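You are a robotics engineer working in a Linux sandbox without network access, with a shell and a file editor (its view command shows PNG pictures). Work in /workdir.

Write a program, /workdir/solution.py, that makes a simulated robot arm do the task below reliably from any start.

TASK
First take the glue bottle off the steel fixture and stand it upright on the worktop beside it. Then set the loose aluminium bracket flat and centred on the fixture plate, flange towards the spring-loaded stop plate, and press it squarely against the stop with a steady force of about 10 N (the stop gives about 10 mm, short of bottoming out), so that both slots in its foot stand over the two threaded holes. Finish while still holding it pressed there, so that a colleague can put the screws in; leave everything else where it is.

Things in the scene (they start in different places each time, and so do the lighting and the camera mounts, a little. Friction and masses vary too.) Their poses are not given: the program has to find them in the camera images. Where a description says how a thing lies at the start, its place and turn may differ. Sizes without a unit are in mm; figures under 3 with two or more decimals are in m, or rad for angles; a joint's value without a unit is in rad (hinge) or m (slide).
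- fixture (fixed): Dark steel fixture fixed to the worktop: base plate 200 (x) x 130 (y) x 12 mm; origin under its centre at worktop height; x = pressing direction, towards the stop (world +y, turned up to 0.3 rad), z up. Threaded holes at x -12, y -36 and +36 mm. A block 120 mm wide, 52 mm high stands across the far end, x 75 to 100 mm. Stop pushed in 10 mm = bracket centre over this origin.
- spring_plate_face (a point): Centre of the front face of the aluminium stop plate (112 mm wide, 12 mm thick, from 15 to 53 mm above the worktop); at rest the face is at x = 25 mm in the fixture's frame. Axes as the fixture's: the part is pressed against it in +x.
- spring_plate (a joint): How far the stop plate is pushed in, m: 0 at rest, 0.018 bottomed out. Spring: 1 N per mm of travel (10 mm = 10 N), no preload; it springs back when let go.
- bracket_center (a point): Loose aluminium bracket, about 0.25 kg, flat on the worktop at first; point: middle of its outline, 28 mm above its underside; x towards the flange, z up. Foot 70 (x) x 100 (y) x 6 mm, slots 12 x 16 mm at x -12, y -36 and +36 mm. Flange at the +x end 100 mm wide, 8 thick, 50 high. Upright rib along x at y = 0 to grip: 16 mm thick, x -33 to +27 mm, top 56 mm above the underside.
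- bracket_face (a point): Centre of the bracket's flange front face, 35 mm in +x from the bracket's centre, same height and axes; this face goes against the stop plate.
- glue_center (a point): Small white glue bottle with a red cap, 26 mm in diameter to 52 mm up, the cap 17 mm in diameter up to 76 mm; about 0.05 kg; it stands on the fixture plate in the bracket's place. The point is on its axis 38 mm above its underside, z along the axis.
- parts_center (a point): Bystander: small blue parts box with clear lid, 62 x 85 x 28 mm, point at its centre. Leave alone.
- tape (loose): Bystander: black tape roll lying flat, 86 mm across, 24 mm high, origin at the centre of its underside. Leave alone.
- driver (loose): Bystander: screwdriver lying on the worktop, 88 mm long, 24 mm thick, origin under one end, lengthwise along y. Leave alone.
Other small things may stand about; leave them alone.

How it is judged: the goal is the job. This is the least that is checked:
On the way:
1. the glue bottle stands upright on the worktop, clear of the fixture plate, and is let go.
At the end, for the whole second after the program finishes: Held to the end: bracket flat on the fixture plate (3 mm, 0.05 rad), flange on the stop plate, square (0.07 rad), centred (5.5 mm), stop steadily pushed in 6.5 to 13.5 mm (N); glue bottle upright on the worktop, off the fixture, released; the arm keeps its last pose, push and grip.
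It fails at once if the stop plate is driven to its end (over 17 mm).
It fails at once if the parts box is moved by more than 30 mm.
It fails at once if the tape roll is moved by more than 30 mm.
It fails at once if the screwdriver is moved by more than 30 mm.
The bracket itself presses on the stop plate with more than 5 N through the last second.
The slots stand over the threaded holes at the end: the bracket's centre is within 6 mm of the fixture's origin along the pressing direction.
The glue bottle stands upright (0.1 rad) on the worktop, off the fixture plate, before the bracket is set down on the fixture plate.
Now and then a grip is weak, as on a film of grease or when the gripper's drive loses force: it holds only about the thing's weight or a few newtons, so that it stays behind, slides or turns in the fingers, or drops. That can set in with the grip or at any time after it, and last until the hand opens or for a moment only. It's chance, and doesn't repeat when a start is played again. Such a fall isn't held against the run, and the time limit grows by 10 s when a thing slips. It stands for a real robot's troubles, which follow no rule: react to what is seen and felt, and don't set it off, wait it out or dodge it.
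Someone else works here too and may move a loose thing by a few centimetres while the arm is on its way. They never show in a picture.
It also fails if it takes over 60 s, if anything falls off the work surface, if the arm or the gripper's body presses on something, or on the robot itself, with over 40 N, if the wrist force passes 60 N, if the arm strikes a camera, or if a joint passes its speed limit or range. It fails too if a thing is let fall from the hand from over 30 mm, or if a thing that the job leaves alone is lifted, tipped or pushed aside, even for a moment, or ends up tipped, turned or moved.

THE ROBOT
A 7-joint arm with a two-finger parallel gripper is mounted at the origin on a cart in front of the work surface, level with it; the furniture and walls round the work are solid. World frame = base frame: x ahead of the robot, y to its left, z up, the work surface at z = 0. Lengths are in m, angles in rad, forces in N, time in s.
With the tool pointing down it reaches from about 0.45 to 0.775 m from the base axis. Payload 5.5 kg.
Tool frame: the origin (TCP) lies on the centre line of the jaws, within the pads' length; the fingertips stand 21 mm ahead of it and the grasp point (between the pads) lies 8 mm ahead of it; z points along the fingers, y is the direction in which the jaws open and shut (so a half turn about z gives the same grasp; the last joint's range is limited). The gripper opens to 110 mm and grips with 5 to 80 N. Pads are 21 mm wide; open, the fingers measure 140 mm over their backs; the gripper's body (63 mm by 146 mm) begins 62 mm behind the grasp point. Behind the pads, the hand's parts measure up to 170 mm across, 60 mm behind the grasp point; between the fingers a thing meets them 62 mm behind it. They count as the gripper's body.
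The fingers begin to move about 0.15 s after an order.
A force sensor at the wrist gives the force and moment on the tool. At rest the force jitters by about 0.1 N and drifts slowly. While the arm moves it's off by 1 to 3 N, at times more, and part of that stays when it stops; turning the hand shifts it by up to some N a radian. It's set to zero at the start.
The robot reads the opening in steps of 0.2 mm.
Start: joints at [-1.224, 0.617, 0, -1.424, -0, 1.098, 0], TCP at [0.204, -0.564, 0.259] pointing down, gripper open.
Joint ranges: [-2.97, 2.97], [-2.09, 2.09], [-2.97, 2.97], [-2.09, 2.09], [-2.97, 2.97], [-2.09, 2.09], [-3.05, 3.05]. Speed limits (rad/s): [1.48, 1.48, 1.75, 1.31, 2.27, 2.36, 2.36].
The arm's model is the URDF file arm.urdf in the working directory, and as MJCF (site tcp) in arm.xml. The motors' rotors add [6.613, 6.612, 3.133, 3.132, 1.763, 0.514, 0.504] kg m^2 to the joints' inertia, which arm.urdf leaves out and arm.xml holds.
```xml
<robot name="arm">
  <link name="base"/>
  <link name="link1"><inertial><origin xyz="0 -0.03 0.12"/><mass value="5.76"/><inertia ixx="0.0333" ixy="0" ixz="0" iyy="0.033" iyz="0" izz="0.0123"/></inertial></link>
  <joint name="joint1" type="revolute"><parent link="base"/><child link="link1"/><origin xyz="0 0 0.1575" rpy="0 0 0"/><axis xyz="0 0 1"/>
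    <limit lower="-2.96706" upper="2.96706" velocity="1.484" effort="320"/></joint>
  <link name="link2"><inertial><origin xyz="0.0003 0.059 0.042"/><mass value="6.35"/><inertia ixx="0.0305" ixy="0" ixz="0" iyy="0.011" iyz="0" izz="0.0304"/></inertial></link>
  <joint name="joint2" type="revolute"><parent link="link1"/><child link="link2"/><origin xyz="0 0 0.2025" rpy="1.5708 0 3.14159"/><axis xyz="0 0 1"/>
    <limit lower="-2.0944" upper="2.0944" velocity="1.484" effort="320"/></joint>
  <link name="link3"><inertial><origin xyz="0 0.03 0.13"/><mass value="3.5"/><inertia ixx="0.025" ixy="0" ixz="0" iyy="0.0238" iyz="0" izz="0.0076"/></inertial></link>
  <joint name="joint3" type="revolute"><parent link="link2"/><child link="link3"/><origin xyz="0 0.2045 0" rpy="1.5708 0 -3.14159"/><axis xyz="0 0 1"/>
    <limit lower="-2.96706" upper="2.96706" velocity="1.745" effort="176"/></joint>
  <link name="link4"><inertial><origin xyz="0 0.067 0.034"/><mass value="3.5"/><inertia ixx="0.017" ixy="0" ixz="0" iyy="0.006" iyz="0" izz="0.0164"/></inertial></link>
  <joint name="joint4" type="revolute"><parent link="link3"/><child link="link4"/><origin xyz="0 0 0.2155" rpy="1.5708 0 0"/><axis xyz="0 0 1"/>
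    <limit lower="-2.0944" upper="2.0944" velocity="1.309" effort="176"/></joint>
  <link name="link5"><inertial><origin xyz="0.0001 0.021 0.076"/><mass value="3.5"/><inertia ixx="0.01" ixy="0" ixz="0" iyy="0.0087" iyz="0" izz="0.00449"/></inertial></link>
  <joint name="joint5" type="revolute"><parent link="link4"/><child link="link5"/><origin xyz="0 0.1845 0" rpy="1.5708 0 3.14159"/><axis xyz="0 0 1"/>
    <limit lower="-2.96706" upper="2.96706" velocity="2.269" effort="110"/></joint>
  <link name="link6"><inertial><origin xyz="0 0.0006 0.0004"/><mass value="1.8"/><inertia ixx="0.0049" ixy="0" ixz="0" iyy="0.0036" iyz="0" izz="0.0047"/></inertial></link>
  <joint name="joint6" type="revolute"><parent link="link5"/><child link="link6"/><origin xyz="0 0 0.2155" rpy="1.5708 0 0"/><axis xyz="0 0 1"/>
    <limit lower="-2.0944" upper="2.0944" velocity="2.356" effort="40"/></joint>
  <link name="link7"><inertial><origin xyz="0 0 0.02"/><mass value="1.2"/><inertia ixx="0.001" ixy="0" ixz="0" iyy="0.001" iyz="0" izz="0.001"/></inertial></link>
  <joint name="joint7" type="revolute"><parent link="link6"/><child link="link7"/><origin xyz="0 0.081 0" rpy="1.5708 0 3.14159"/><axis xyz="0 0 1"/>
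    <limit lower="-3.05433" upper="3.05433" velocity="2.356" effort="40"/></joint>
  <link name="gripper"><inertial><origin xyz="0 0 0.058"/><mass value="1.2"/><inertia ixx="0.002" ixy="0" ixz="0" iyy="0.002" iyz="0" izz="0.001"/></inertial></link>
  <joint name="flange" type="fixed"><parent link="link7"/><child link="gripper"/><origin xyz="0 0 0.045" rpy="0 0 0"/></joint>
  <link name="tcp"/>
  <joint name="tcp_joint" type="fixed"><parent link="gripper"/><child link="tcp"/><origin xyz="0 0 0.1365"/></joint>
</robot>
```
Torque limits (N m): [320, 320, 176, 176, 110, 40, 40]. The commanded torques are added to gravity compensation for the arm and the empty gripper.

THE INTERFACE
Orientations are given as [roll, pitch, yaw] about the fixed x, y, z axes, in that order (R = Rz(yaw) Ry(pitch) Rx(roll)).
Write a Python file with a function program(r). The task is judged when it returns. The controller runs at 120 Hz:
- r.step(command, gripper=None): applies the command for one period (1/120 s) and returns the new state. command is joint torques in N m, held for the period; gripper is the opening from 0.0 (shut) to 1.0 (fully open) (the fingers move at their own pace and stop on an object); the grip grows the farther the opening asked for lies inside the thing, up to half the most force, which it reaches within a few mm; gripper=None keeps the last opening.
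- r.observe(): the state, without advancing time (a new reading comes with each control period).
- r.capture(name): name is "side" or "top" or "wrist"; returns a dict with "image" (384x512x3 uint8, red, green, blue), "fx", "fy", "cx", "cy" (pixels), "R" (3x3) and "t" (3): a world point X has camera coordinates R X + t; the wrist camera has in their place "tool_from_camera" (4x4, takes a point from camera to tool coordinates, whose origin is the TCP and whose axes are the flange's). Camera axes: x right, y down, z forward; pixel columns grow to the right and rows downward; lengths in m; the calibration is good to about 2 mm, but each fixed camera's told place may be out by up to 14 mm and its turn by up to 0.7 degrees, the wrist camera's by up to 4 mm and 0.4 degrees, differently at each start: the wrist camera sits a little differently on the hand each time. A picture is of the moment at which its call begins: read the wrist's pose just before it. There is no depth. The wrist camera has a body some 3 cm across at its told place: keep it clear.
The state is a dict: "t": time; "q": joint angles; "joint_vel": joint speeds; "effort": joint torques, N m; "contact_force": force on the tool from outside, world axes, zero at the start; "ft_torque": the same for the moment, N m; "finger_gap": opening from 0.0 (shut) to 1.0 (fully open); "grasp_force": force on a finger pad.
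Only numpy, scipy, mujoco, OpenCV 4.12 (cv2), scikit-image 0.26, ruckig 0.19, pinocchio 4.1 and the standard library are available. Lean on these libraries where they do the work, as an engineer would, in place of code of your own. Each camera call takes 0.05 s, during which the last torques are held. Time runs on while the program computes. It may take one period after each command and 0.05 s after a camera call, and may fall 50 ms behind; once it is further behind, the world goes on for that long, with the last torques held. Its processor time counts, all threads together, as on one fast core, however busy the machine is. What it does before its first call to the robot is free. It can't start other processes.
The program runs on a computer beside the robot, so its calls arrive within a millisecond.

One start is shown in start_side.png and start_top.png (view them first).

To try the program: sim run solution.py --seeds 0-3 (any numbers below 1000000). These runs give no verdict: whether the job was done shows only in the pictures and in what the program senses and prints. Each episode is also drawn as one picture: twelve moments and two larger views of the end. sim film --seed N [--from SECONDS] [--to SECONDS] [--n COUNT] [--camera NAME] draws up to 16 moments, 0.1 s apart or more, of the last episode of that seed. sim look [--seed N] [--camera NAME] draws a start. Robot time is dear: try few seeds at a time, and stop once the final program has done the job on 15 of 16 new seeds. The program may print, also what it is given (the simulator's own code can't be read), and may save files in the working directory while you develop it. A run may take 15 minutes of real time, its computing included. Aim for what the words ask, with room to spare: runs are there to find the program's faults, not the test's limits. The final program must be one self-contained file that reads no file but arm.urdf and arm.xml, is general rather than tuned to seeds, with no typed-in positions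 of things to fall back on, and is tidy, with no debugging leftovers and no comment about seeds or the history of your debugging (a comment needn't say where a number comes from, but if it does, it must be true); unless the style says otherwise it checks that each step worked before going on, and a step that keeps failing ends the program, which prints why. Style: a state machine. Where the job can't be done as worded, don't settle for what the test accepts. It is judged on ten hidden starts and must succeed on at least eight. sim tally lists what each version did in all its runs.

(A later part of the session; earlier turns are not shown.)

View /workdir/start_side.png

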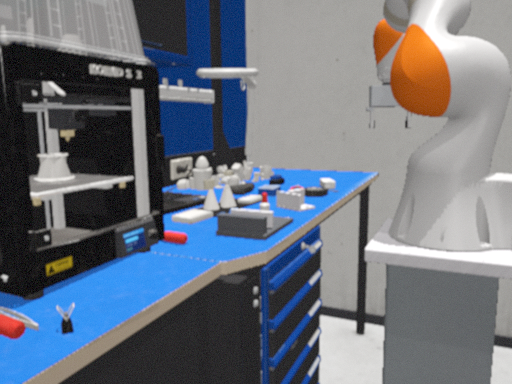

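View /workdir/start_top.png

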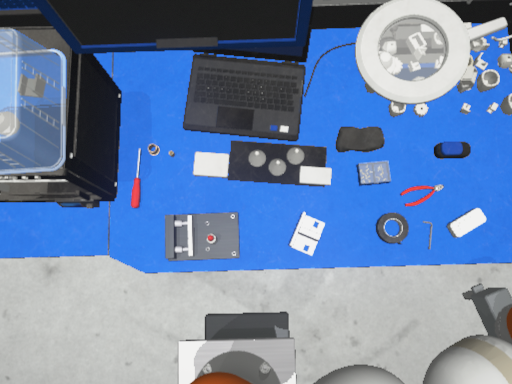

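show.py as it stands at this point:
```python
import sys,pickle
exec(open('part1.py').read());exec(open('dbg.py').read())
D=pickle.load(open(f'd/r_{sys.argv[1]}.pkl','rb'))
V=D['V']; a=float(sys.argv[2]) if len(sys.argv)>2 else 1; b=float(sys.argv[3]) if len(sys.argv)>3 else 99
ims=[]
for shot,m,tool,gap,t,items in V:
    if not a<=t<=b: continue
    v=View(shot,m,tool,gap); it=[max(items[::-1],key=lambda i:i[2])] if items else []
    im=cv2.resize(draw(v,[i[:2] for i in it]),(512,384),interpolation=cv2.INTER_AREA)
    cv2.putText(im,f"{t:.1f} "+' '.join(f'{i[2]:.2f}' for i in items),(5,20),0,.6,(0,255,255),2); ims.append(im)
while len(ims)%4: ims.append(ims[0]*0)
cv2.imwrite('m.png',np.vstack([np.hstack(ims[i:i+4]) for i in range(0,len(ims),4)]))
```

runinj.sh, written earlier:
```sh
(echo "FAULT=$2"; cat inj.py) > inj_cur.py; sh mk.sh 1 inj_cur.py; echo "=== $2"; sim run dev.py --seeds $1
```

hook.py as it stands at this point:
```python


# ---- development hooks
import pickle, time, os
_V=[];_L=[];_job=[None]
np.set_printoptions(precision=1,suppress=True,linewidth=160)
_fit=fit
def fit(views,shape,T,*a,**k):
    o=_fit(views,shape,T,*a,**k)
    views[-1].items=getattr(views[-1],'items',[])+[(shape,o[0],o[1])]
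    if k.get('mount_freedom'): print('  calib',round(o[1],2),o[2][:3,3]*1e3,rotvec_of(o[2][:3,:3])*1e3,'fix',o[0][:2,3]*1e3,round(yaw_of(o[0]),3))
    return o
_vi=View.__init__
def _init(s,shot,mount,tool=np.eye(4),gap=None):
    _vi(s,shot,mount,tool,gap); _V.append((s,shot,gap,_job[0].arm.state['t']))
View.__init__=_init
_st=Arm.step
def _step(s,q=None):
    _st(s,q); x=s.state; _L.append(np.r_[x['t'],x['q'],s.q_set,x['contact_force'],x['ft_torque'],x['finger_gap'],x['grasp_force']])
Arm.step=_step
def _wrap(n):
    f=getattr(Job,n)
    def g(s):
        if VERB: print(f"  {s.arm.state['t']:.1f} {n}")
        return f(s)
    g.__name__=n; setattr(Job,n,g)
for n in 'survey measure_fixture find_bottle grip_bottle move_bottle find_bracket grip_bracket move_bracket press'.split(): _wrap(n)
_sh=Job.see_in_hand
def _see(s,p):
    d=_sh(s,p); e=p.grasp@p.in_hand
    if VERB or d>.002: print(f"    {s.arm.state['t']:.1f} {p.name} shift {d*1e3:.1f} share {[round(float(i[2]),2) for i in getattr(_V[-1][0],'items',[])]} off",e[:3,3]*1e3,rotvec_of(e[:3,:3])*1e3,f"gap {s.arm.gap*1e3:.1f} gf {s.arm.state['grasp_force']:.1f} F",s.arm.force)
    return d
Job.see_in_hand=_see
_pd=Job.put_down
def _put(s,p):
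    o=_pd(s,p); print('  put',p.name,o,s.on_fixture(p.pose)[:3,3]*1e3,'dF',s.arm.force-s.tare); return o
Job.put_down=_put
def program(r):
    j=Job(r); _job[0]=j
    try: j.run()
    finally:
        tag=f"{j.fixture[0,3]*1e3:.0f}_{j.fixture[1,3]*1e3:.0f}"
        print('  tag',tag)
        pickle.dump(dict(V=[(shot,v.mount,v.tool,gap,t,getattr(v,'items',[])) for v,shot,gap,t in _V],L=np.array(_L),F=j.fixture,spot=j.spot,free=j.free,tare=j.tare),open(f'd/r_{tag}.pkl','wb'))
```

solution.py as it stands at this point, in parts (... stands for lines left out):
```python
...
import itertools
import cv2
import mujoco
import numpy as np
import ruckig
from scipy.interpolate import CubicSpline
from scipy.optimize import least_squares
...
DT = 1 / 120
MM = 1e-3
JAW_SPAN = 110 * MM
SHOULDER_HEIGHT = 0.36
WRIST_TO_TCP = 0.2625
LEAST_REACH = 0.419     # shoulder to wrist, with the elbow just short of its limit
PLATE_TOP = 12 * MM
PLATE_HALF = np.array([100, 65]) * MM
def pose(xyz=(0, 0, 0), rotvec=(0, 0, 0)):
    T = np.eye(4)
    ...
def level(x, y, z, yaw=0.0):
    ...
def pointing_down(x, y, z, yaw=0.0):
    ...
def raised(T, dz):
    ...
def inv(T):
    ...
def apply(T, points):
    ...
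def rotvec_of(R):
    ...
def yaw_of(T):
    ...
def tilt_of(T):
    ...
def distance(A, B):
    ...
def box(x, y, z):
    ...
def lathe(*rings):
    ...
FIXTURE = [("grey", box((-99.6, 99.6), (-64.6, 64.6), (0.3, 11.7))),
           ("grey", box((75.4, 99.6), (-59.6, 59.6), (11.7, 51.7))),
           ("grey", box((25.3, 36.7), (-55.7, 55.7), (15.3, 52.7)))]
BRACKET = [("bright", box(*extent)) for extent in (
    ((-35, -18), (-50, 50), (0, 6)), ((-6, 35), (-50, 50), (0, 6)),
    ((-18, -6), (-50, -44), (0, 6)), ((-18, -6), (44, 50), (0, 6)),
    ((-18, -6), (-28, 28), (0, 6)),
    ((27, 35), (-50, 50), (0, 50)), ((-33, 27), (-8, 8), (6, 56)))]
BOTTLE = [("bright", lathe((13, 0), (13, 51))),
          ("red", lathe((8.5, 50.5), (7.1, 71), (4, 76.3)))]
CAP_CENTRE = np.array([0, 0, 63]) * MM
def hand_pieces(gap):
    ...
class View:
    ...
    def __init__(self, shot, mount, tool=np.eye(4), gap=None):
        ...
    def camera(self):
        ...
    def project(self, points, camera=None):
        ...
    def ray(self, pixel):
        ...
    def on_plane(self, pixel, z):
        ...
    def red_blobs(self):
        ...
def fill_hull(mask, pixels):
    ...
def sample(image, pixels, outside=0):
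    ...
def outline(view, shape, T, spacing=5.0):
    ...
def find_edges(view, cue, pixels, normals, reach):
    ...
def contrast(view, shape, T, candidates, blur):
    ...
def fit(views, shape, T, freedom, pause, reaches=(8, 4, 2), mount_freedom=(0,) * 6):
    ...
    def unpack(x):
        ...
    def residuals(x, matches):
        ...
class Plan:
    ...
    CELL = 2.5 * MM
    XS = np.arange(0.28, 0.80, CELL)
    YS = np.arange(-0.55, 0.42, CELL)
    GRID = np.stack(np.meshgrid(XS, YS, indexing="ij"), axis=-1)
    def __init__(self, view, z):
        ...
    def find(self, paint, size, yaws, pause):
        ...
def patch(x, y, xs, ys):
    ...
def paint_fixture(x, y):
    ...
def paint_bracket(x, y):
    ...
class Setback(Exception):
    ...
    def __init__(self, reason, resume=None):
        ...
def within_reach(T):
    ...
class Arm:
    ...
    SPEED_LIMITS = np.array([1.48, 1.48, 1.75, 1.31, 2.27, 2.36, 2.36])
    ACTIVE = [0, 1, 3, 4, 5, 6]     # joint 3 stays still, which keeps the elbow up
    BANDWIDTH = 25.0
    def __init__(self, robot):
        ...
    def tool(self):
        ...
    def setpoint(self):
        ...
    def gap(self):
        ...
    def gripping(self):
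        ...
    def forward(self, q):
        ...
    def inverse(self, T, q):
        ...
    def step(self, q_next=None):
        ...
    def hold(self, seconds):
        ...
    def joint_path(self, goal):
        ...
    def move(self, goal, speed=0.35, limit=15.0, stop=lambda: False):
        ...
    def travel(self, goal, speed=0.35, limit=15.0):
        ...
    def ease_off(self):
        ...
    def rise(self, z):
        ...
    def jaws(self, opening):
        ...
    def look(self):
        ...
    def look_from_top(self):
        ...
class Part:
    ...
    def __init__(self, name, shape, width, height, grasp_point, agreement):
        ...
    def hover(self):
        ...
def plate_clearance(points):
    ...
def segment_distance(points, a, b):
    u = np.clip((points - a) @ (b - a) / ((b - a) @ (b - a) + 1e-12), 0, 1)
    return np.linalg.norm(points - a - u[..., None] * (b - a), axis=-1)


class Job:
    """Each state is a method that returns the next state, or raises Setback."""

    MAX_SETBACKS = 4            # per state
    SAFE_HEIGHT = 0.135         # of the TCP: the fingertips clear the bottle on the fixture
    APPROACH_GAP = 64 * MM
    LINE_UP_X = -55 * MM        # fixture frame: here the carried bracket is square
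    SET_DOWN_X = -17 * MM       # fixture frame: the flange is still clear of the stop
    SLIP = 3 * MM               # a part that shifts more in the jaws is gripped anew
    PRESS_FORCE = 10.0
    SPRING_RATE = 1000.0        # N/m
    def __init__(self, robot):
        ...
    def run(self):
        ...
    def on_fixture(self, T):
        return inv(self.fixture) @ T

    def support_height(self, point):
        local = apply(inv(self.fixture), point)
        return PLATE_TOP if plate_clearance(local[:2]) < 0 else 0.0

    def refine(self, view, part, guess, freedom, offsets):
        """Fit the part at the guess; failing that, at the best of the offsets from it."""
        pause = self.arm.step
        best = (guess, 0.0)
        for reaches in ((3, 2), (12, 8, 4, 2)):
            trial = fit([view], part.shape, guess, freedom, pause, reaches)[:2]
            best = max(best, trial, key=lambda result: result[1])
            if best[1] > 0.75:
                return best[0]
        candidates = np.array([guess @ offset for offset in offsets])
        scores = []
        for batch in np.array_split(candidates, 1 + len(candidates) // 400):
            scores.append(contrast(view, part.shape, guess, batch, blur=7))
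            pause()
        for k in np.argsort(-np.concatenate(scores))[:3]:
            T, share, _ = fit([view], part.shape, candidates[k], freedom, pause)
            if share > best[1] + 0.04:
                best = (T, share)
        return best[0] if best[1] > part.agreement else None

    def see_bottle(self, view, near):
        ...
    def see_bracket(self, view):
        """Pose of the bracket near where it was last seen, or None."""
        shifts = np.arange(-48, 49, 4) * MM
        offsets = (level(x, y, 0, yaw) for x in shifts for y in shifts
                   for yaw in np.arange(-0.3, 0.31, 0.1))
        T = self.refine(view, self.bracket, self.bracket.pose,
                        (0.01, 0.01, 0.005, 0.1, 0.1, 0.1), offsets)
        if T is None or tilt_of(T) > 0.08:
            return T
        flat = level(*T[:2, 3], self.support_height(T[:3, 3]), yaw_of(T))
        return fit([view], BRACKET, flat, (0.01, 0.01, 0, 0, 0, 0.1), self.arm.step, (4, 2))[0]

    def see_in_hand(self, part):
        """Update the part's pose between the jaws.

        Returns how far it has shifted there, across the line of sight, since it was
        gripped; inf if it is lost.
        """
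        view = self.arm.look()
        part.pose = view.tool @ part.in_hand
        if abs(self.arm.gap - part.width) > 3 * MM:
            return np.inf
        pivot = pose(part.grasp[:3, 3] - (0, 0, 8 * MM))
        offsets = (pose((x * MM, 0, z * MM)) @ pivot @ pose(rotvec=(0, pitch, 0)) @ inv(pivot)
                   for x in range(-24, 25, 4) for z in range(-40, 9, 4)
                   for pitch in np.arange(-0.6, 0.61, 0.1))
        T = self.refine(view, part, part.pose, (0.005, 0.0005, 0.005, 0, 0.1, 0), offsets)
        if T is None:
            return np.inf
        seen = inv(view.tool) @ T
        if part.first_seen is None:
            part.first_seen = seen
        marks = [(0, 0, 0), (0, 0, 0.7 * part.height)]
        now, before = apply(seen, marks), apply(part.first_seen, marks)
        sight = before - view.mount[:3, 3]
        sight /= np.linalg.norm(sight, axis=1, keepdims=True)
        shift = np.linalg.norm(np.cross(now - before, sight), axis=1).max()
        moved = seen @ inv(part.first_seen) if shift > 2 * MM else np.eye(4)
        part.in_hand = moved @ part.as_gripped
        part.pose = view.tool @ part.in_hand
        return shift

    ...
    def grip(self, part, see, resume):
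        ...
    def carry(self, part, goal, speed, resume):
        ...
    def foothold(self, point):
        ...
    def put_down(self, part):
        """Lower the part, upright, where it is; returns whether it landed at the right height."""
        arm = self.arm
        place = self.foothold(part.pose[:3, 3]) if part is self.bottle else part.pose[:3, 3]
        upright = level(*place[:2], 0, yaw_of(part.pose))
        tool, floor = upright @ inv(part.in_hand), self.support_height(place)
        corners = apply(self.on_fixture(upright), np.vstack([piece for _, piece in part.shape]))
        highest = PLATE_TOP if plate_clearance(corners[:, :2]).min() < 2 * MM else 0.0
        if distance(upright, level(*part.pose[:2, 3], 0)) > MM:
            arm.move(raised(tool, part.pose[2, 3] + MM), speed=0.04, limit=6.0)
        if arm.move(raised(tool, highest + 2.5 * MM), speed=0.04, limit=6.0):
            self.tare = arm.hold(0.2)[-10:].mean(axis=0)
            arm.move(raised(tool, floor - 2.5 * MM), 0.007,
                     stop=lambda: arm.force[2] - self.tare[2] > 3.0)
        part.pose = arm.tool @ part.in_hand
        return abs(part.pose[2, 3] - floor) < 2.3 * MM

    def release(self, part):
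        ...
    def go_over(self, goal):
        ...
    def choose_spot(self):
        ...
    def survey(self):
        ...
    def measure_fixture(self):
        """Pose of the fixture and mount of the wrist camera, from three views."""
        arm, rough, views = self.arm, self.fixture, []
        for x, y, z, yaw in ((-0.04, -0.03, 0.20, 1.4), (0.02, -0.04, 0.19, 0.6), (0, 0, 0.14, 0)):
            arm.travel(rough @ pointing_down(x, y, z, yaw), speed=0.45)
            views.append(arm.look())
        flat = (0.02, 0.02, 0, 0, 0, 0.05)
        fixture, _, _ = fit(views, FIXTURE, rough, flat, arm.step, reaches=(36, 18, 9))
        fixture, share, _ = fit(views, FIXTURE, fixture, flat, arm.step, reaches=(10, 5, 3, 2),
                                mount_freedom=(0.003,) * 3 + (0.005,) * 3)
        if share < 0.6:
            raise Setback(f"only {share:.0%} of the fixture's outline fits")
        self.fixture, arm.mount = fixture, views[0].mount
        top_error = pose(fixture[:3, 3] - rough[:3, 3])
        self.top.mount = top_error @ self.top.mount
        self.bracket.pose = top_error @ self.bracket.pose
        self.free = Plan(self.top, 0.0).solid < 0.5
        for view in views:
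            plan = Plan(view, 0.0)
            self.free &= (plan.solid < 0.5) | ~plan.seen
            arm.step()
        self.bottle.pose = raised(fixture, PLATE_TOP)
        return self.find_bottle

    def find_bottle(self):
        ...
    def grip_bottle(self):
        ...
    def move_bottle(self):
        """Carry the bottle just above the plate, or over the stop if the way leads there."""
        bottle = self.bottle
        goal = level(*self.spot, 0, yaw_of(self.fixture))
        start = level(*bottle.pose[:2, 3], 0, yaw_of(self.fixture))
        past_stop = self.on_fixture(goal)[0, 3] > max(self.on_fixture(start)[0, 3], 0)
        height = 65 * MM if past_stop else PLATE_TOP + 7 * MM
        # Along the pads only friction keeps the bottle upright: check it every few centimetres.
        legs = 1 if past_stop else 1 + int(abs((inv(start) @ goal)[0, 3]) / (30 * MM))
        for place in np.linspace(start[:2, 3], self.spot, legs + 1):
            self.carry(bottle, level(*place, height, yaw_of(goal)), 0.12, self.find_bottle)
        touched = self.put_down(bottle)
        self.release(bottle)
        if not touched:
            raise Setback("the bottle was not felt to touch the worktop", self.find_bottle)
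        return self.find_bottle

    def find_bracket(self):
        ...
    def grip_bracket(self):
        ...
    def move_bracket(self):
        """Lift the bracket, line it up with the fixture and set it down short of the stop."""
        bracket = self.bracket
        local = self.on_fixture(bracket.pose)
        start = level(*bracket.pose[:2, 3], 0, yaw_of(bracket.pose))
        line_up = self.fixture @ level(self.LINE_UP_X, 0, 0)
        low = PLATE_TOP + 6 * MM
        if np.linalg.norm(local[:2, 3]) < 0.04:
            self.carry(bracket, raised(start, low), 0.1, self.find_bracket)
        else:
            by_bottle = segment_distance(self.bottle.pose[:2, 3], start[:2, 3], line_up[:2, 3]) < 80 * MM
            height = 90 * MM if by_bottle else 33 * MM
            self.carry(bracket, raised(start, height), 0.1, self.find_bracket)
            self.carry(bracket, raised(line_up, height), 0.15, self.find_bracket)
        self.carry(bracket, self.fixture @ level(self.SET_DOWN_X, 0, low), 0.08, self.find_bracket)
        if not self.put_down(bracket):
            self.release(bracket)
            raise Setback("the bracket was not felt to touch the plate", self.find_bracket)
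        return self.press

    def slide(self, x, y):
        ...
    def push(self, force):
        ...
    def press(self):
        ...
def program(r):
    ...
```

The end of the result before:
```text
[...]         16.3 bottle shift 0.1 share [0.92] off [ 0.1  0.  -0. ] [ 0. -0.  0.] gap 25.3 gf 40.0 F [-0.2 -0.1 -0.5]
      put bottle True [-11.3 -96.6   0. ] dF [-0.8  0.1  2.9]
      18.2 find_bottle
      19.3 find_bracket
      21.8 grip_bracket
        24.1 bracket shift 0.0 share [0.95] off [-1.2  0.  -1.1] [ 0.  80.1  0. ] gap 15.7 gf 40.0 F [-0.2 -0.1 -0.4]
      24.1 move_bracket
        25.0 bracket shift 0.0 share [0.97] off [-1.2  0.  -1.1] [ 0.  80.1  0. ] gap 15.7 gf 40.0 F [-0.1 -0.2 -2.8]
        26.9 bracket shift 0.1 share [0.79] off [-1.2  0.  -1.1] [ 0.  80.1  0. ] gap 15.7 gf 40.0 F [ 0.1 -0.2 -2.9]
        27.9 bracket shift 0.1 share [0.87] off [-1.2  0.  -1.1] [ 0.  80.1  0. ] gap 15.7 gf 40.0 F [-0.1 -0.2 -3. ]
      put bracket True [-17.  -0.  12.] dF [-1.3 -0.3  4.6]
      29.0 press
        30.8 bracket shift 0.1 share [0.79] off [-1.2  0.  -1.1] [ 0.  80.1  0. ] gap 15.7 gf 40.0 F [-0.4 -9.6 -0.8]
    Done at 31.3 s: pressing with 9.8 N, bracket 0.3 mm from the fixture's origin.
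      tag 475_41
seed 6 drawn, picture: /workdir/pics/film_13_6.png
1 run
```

```bash
cd /workdir; python show.py 475_41 20 25; cp m.png m2.png; python show.py 488_37 12 36; python -c "
import cv2,numpy as np
cv2.imwrite('m.png',np.vstack([cv2.imread('m.png'),cv2.imread('m2.png')]))"; sim film --seed 5 --from 12 --to 16 --n 4 --camera top
```

View /workdir/m.png

```text
picture: /workdir/pics/part_0_5.png
```

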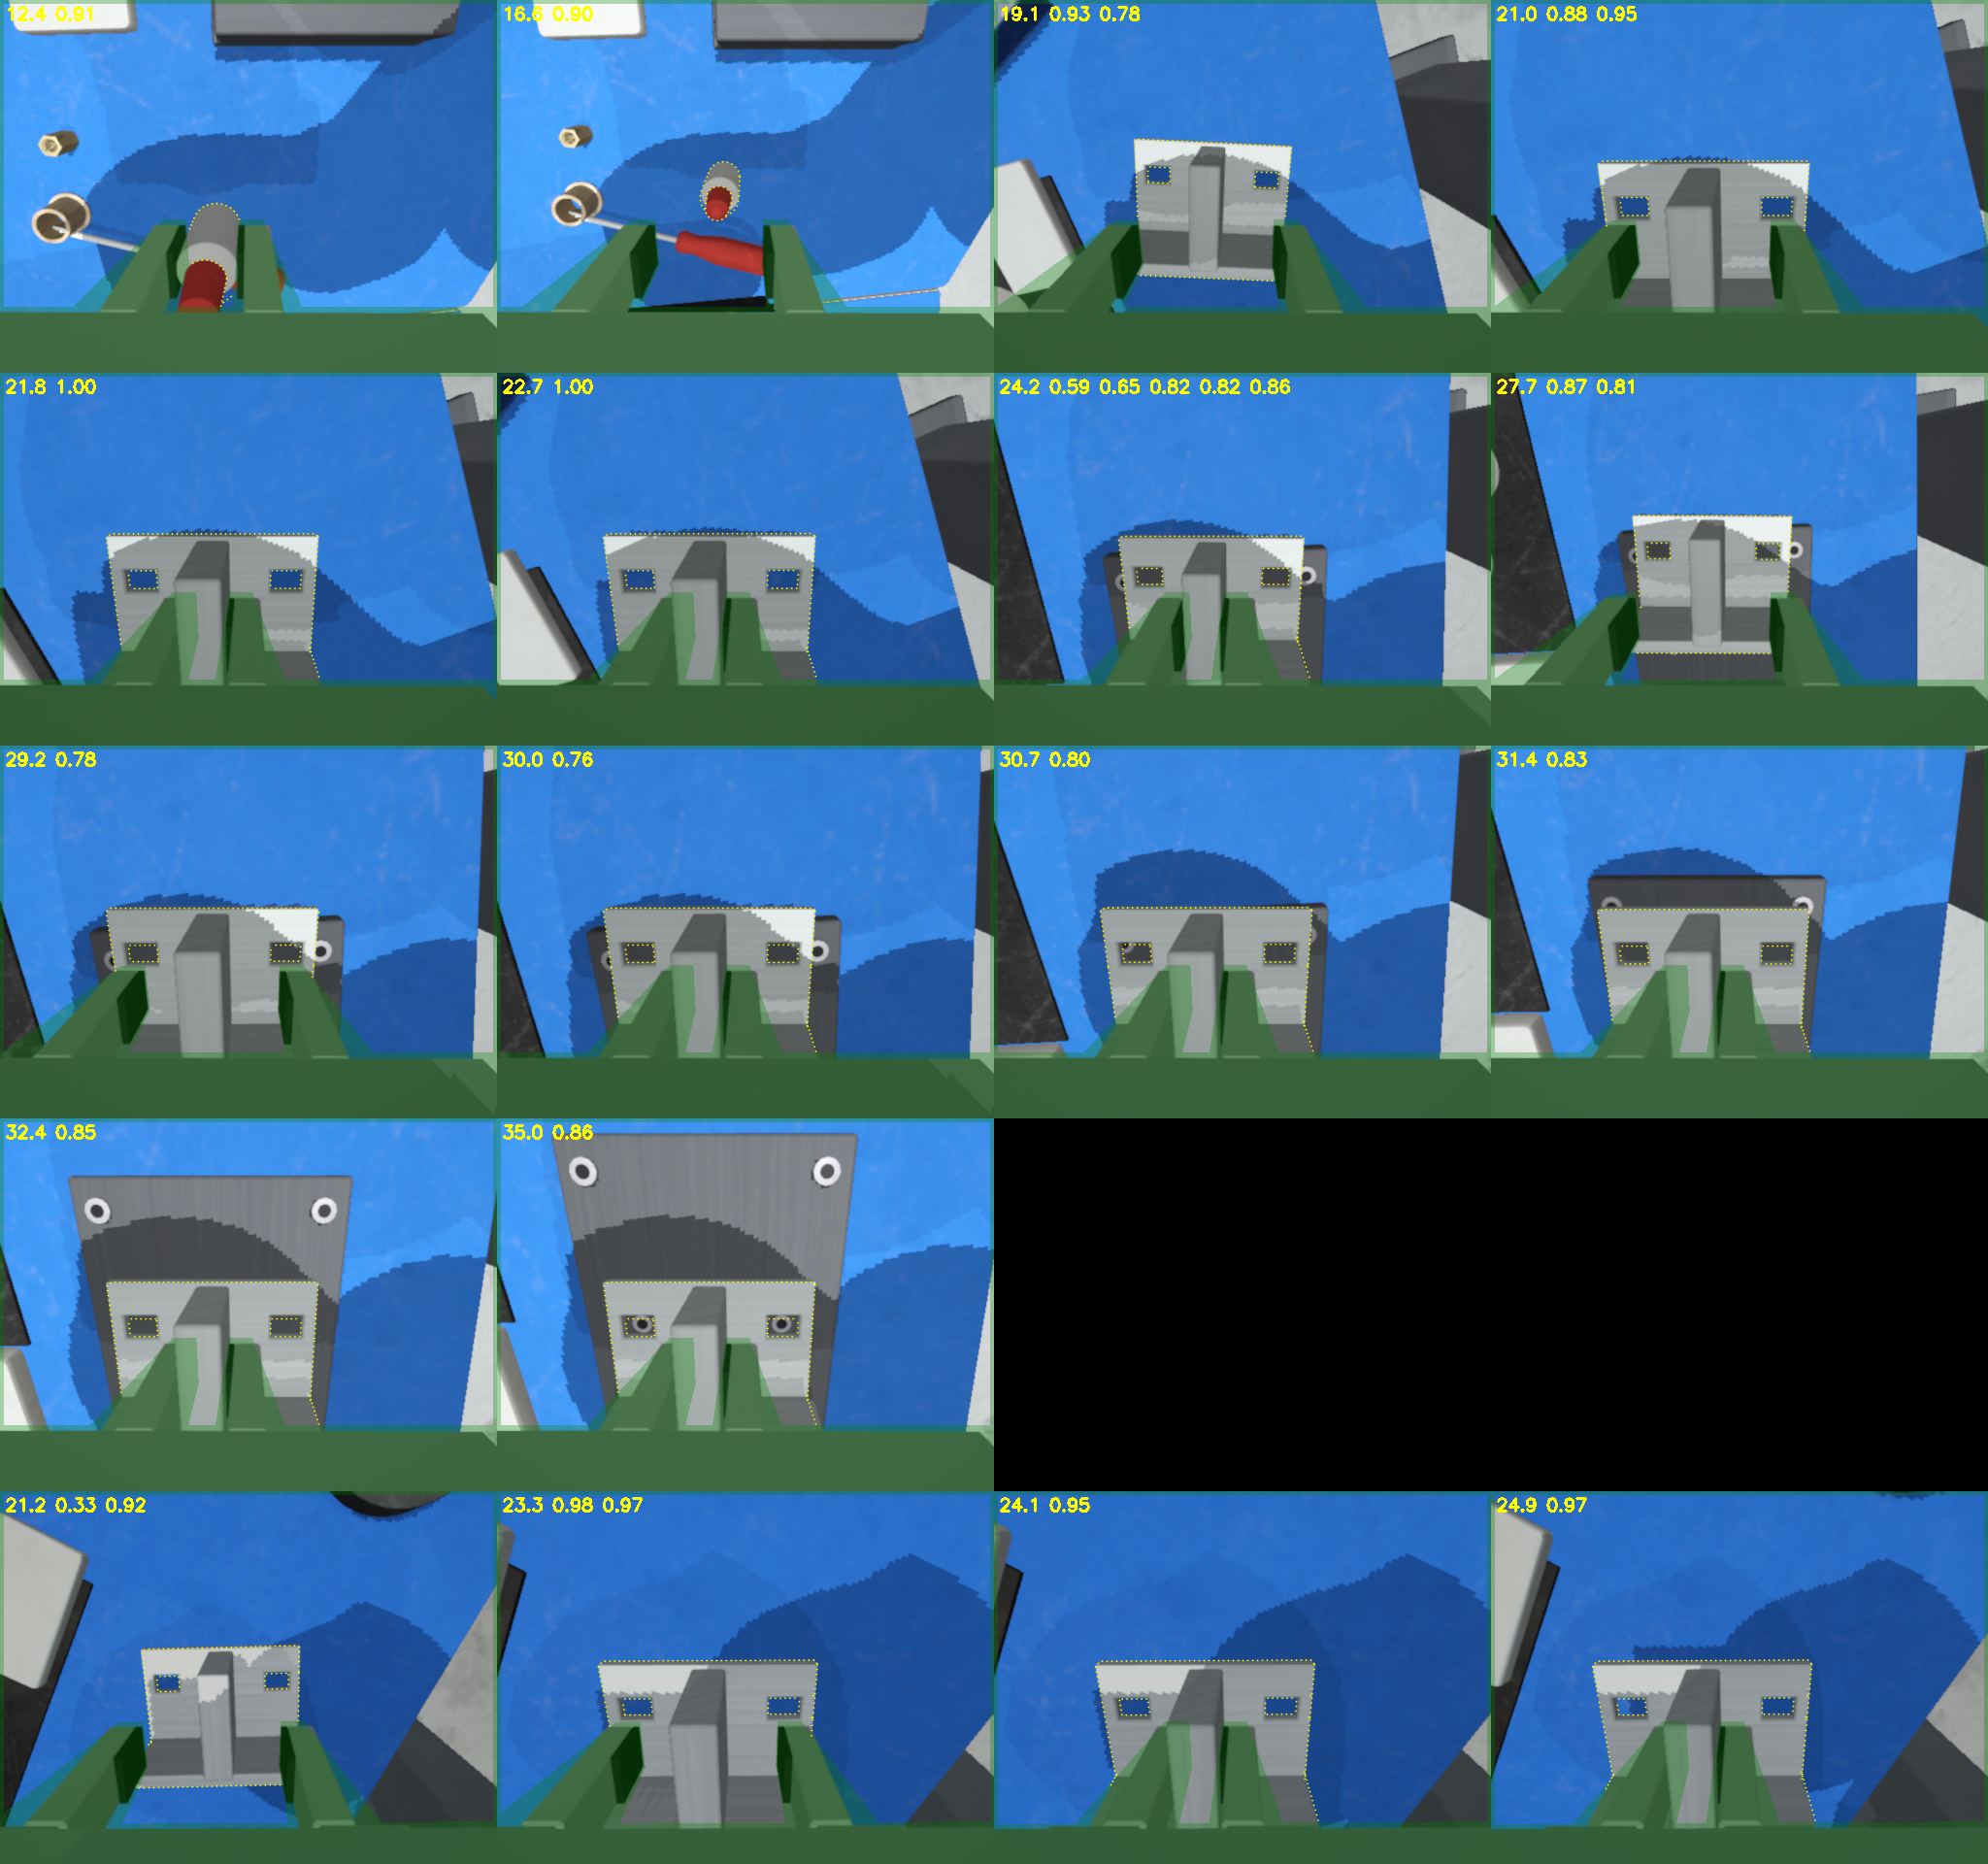

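```bash
cd /workdir; python - <<'E'
def rep(a,b):
    global s
    assert a in s,a
    s=s.replace(a,b)
s=open('part2.py').read()
rep('''        if T is None or tilt_of(T) > 0.08:
            return T
''','''        if T is None:
            return None
        clearance = self.clearances(self.bracket, T)
        if tilt_of(T) > 0.12 and clearance.min() < 0 < clearance.max():
            return T        # it leans on the plate's edge
''')
rep("(0.01, 0.01, 0, 0, 0, 0.1), self.arm.step, (4, 2))[0]","(0.01, 0.01, 0, 0, 0, 0.1), self.arm.step, (6, 3, 2))[0]")
rep("(0.01, 0.01, 0.005, 0.1, 0.1, 0.1), offsets)","(0.01, 0.01, 0.003, 0.05, 0.05, 0.1), offsets)")
rep('''    def refine(self''','''    def clearances(self, part, T):
        """Distances from the plate of the part's corners."""
        corners = np.vstack([piece for _, piece in part.shape])
        return plate_clearance(apply(self.on_fixture(T), corners)[:, :2])

    def refine(self''')
rep('''        corners = apply(self.on_fixture(upright), np.vstack([piece for _, piece in part.shape]))
        highest = PLATE_TOP if plate_clearance(corners[:, :2]).min() < 2 * MM else 0.0
''','''        highest = PLATE_TOP if self.clearances(part, upright).min() < 2 * MM else 0.0
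''')
rep('''        Returns how far it has shifted there, across the line of sight, since it was
        gripped; inf if it is lost.''','''        Returns how far it has shifted there since it was gripped, inf if it is lost.
        Shift along the line of sight is measured poorly and counts for less.''')
rep('''        shift = np.linalg.norm(np.cross(now - before, sight), axis=1).max()
        moved = seen @ inv(part.first_seen) if shift > 2 * MM else np.eye(4)
        part.in_hand = moved @ part.as_gripped
        part.pose = view.tool @ part.in_hand
''','''        shift = max(np.linalg.norm(np.cross(now - before, sight), axis=1).max(),
                    np.linalg.norm(now - before, axis=1).max() / 2.5)
        if shift > self.SLIP:
            part.in_hand = seen @ inv(part.first_seen) @ part.as_gripped
            part.pose = view.tool @ part.in_hand
''')
rep("    SLIP = 3 * MM               #","    SLIP = 2.5 * MM             #")
rep('''"""Lower the part, upright, where it is; returns whether it landed at the right height."""''','''"""Lower the part, upright, where it is; returns the error in the height at which it lands."""''')
rep("return abs(part.pose[2, 3] - floor) < 2.3 * MM","return abs(part.pose[2, 3] - floor)")
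rep("touched = self.put_down(bottle)","touched = self.put_down(bottle) < 2.3 * MM")
rep('''        if not self.put_down(bracket):
            self.release(bracket)
            raise Setback("the bracket was not felt to touch the plate", self.find_bracket)
''','''        # A bracket that is tilted in the jaws touches early; let go, it settles flat.
        if self.put_down(bracket) > 0.9 * MM or tilt_of(local) > 0.06:
            self.release(bracket)
            raise Setback("the bracket may not be flat on the plate", self.find_bracket)
''')
rep('''        for view in views:
            plan = Plan(view, 0.0)
''','''        fixture_with_bottle = np.vstack([box((-100, 100), (-65, 65), (0,)), box((-40, 100), (-55, 55), (88,))])
        for view in views:
            fill_hull(view.hidden, view.project(apply(fixture, fixture_with_bottle)))
            plan = Plan(view, 0.0)
''')
open('part2.py','w').write(s)
E
sed -i "s/print('  put',p.name,o,/print('  put',p.name,round(o*1e3,1),/" hook.py
sh runinj.sh 5 "('move_bracket',1.55,9,0.0166)"; sh runinj.sh 9 "('move_bracket',1.35,9,0.0166)"
```

View /workdir/pics/part_0_5.png

```text
=== ('move_bracket',1.55,9,0.0166)
seed 5: ran (51.3 s)
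  peaks (forces smoothed over 0.04 s; joint_speed as a share of its limit): {'wrist_N': 14.35, 'joint_speed': 0.64}
  printed:
      0.0 survey
      0.6 measure_fixture
      calib 0.92 [-0.7  4.6 -2.8] [ 1.2 -0.6  0. ] fix [487.7  37.2] 1.438
      5.5 find_bottle
      5.9 grip_bottle
        9.0 bottle shift 0.0 share [0.92] off [0.3 0.  0. ] [0. 0. 0.] gap 25.3 gf 40.0 F [ 0.3 -0.1  0.1]
      9.0 move_bottle
        10.0 bottle shift 0.3 share [0.86] off [0.3 0.  0. ] [0. 0. 0.] gap 25.3 gf 40.0 F [ 0.5 -0.1 -0.6]
        12.0 bottle shift 0.2 share [0.91] off [0.3 0.  0. ] [0. 0. 0.] gap 25.3 gf 40.0 F [ 0.  -0.2 -0.5]
      put bottle 0.0 [146.8 -20.6   0. ] dF [-0.8 -0.2  3.2]
      15.1 find_bottle
      16.2 find_bracket
      18.9 grip_bracket
        21.3 bracket shift 0.0 share [0.86] off [0.1 0.  0. ] [ 0. -0.  0.] gap 15.7 gf 40.0 F [ 0.7 -0.4 -0.5]
      21.3 move_bracket
        22.1 bracket shift 0.0 share [0.84] off [0.1 0.  0. ] [ 0. -0.  0.] gap 15.7 gf 40.0 F [ 0.8  0.2 -3.2]
        23.5 bracket shift 14.0 share [0.36, 0.69, 0.93, 0.93, 0.93] off [  8.3   0.9 -26.4] [  -0.  -176.4    0. ] gap 16.6 gf 0.0 F [ 0.5 -0.3  0.1]
      put bracket 2.5 [-132.    -7.2   -2.5] dF [0.1 0.2 0.1]
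    27.6 s, move_bracket: the bracket slipped
      27.6 find_bracket
      29.8 grip_bracket
        32.1 bracket shift 0.0 share [0.99] off [-0.1  0.  -0.7] [ 0.  17.4  0. ] gap 15.7 gf 40.0 F [ 0.4 -0.5 -0.1]
      32.1 move_bracket
        33.1 bracket shift 0.0 share [0.99] off [-0.1  0.  -0.7] [ 0.  17.4  0. ] gap 15.7 gf 40.0 F [ 0.5 -0.3 -3.1]
        34.1 bracket shift 0.0 share [0.93] off [-0.1  0.  -0.7] [ 0.  17.4  0. ] gap 15.7 gf 40.0 F [ 0.5 -0.1 -2.7]
        35.2 bracket shift 0.1 share [0.91] off [-0.1  0.  -0.7] [ 0.  17.4  0. ] gap 15.7 gf 40.0 F [ 0.5 -0.1 -2.8]
      put bracket 0.9 [-17.   -0.1  12.9] dF [-0.9  0.5  6.4]
    36.6 s, move_bracket: the bracket may not be flat on the plate
      36.6 find_bracket
      37.8 grip_bracket
        40.2 bracket shift 0.0 share [0.84] off [ 1.2  0.  -0. ] [0. 0. 0.] gap 15.7 gf 39.8 F [ 0.2 -0.2  0.2]
      40.2 move_bracket
        40.8 bracket shift 0.1 share [0.8] off [ 1.2  0.  -0. ] [0. 0. 0.] gap 15.7 gf 39.8 F [ 0.5 -0.3 -2.9]
        41.2 bracket shift 2.3 share [0.83] off [ 1.2  0.  -0. ] [0. 0. 0.] gap 15.7 gf 40.0 F [ 0.3 -0.2 -2.8]
      put bracket 4.6 [-17.   -0.2  16.6] dF [-1.9  0.5 14.9]
    42.0 s, move_bracket: the bracket may not be flat on the plate
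      42.0 find_bracket
      43.4 grip_bracket
        45.8 bracket shift 0.0 share [0.84] off [0.7 0.  0. ] [0. 0. 0.] gap 15.7 gf 40.0 F [ 0.4 -0.2 -0.5]
      45.8 move_bracket
        46.3 bracket shift 0.0 share [0.85] off [0.7 0.  0. ] [0. 0. 0.] gap 15.7 gf 40.0 F [ 0.1 -0.3 -2.8]
        46.7 bracket shift 0.0 share [0.85] off [0.7 0.  0. ] [0. 0. 0.] gap 15.7 gf 40.0 F [ 0.2 -0.4 -2.8]
      put bracket 0.0 [-17.   0.  12.] dF [-1.1  0.1  4.7]
      47.7 press
        49.5 bracket shift 0.0 share [0.77] off [0.7 0.  0. ] [0. 0. 0.] gap 15.7 gf 40.0 F [ 0.3 -9.  -1.2]
    Done at 50.0 s: pressing with 9.0 N, bracket 0.2 mm from the fixture's origin.
      tag 488_37
seed 5 drawn, picture: /workdir/pics/film_14_5.png
1 run
=== ('move_bracket',1.35,9,0.0166)
seed 9: ran (47.61 s)
  peaks (forces smoothed over 0.04 s; joint_speed as a share of its limit): {'wrist_N': 13.95, 'joint_speed': 0.65}; upsets: ['bracket was moved 22 mm at 6.9 s']
  printed:
      0.0 survey
      0.6 measure_fixture
      calib 0.98 [-1.3 -0.7 -0.8] [-5.5 -0.4 -0. ] fix [461.8 -27. ] 1.736
      5.2 find_bottle
      5.8 grip_bottle
        8.9 bottle shift 0.0 share [0.89] off [-0.  0.  0.] [0. 0. 0.] gap 25.3 gf 40.0 F [ 0.1 -0.  -0.7]
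      8.9 move_bottle
        9.4 bottle shift 0.0 share [0.89] off [-0.  0.  0.] [0. 0. 0.] gap 25.3 gf 40.0 F [-0.1 -0.3 -0.5]
        10.2 bottle shift 0.1 share [0.92] off [-0.  0.  0.] [0. 0. 0.] gap 25.3 gf 40.0 F [-0.2 -0.1 -0.9]
        11.0 bottle shift 0.0 share [0.92] off [-0.  0.  0.] [0. 0. 0.] gap 25.3 gf 40.0 F [-0.1 -0.1 -0.5]
        11.8 bottle shift 0.1 share [0.92] off [-0.  0.  0.] [0. 0. 0.] gap 25.3 gf 40.0 F [-0.3 -0.2 -0.8]
        12.6 bottle shift 0.0 share [0.92] off [-0.  0.  0.] [0. 0. 0.] gap 25.3 gf 40.0 F [-0.1 -0.2 -0.6]
        13.4 bottle shift 0.0 share [0.92] off [-0.  0.  0.] [0. 0. 0.] gap 25.3 gf 40.0 F [-0.2 -0.3 -0.7]
        14.2 bottle shift 0.1 share [0.95] off [-0.  0.  0.] [0. 0. 0.] gap 25.3 gf 40.0 F [-0.2 -0.2 -0.7]
        14.9 bottle shift 0.1 share [0.95] off [-0.  0.  0.] [0. 0. 0.] gap 25.3 gf 40.0 F [ 0.  -0.2 -0.5]
      put bottle 0.1 [-199.1  -35.9    0.1] dF [-0.8  0.6  3. ]
      16.9 find_bottle
      17.9 find_bracket
      20.3 grip_bracket
        22.7 bracket shift 0.0 share [0.98] off [-0.5  0.  -0. ] [0. 0. 0.] gap 15.7 gf 40.0 F [-0.2 -0.3  0. ]
      22.7 move_bracket
        23.6 bracket shift 0.0 share [0.94] off [-0.5  0.  -0. ] [0. 0. 0.] gap 15.7 gf 29.6 F [-0.1  0.  -3. ]
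        24.8 bracket shift 12.9 share [0.69, 0.72, 0.88, 0.88, 0.91] off [ 11.    0.8 -25. ] [  -0. -221.    0.] gap 16.6 gf 0.0 F [-0.  -0.3 -0.1]
      put bracket 2.4 [-120.5   50.5   -2.4] dF [ 0.9 -0.4  2.2]
    29.0 s, move_bracket: the bracket slipped
      29.0 find_bracket
      31.4 grip_bracket
        33.7 bracket shift 0.0 share [0.97] off [-0.4  0.  -0.8] [ 0.  30.5  0. ] gap 15.7 gf 40.0 F [-0.4 -0.8  0.4]
      33.7 move_bracket
        34.7 bracket shift 0.0 share [0.97] off [-0.4  0.  -0.8] [ 0.  30.5  0. ] gap 15.7 gf 40.0 F [-0.  -0.1 -3.7]
        35.9 bracket shift 0.0 share [0.88] off [-0.4  0.  -0.8] [ 0.  30.5  0. ] gap 15.7 gf 40.0 F [-0.2 -0.2 -3.5]
        36.9 bracket shift 0.1 share [0.91] off [-0.4  0.  -0.8] [ 0.  30.5  0. ] gap 15.7 gf 40.0 F [-0.1 -0.4 -3.5]
      put bracket 0.8 [-17.   -0.   12.8] dF [-0.9  0.1  5.2]
    38.4 s, move_bracket: the bracket may not be flat on the plate
      38.4 find_bracket
      39.6 grip_bracket
        42.0 bracket shift 0.0 share [0.77] off [ 0.4  0.  -0. ] [0. 0. 0.] gap 15.7 gf 40.0 F [ 0.2 -0.  -0.4]
      42.0 move_bracket
        42.6 bracket shift 0.0 share [0.76] off [ 0.4  0.  -0. ] [0. 0. 0.] gap 15.7 gf 40.0 F [-0.2 -0.1 -3.6]
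        43.0 bracket shift 0.0 share [0.83] off [ 0.4  0.  -0. ] [0. 0. 0.] gap 15.7 gf 40.0 F [-0.1 -0.3 -3.6]
      put bracket 0.0 [-17.   0.  12.] dF [-0.9 -0.   4.8]
      44.0 press
        45.8 bracket shift 0.1 share [0.75] off [ 0.4  0.  -0. ] [0. 0. 0.] gap 15.7 gf 40.0 F [ 0.3 -9.2 -0.6]
    Done at 46.3 s: pressing with 9.1 N, bracket 0.3 mm from the fixture's origin.
      tag 462_-27
seed 9 drawn, picture: /workdir/pics/film_15_9.png
1 run
```

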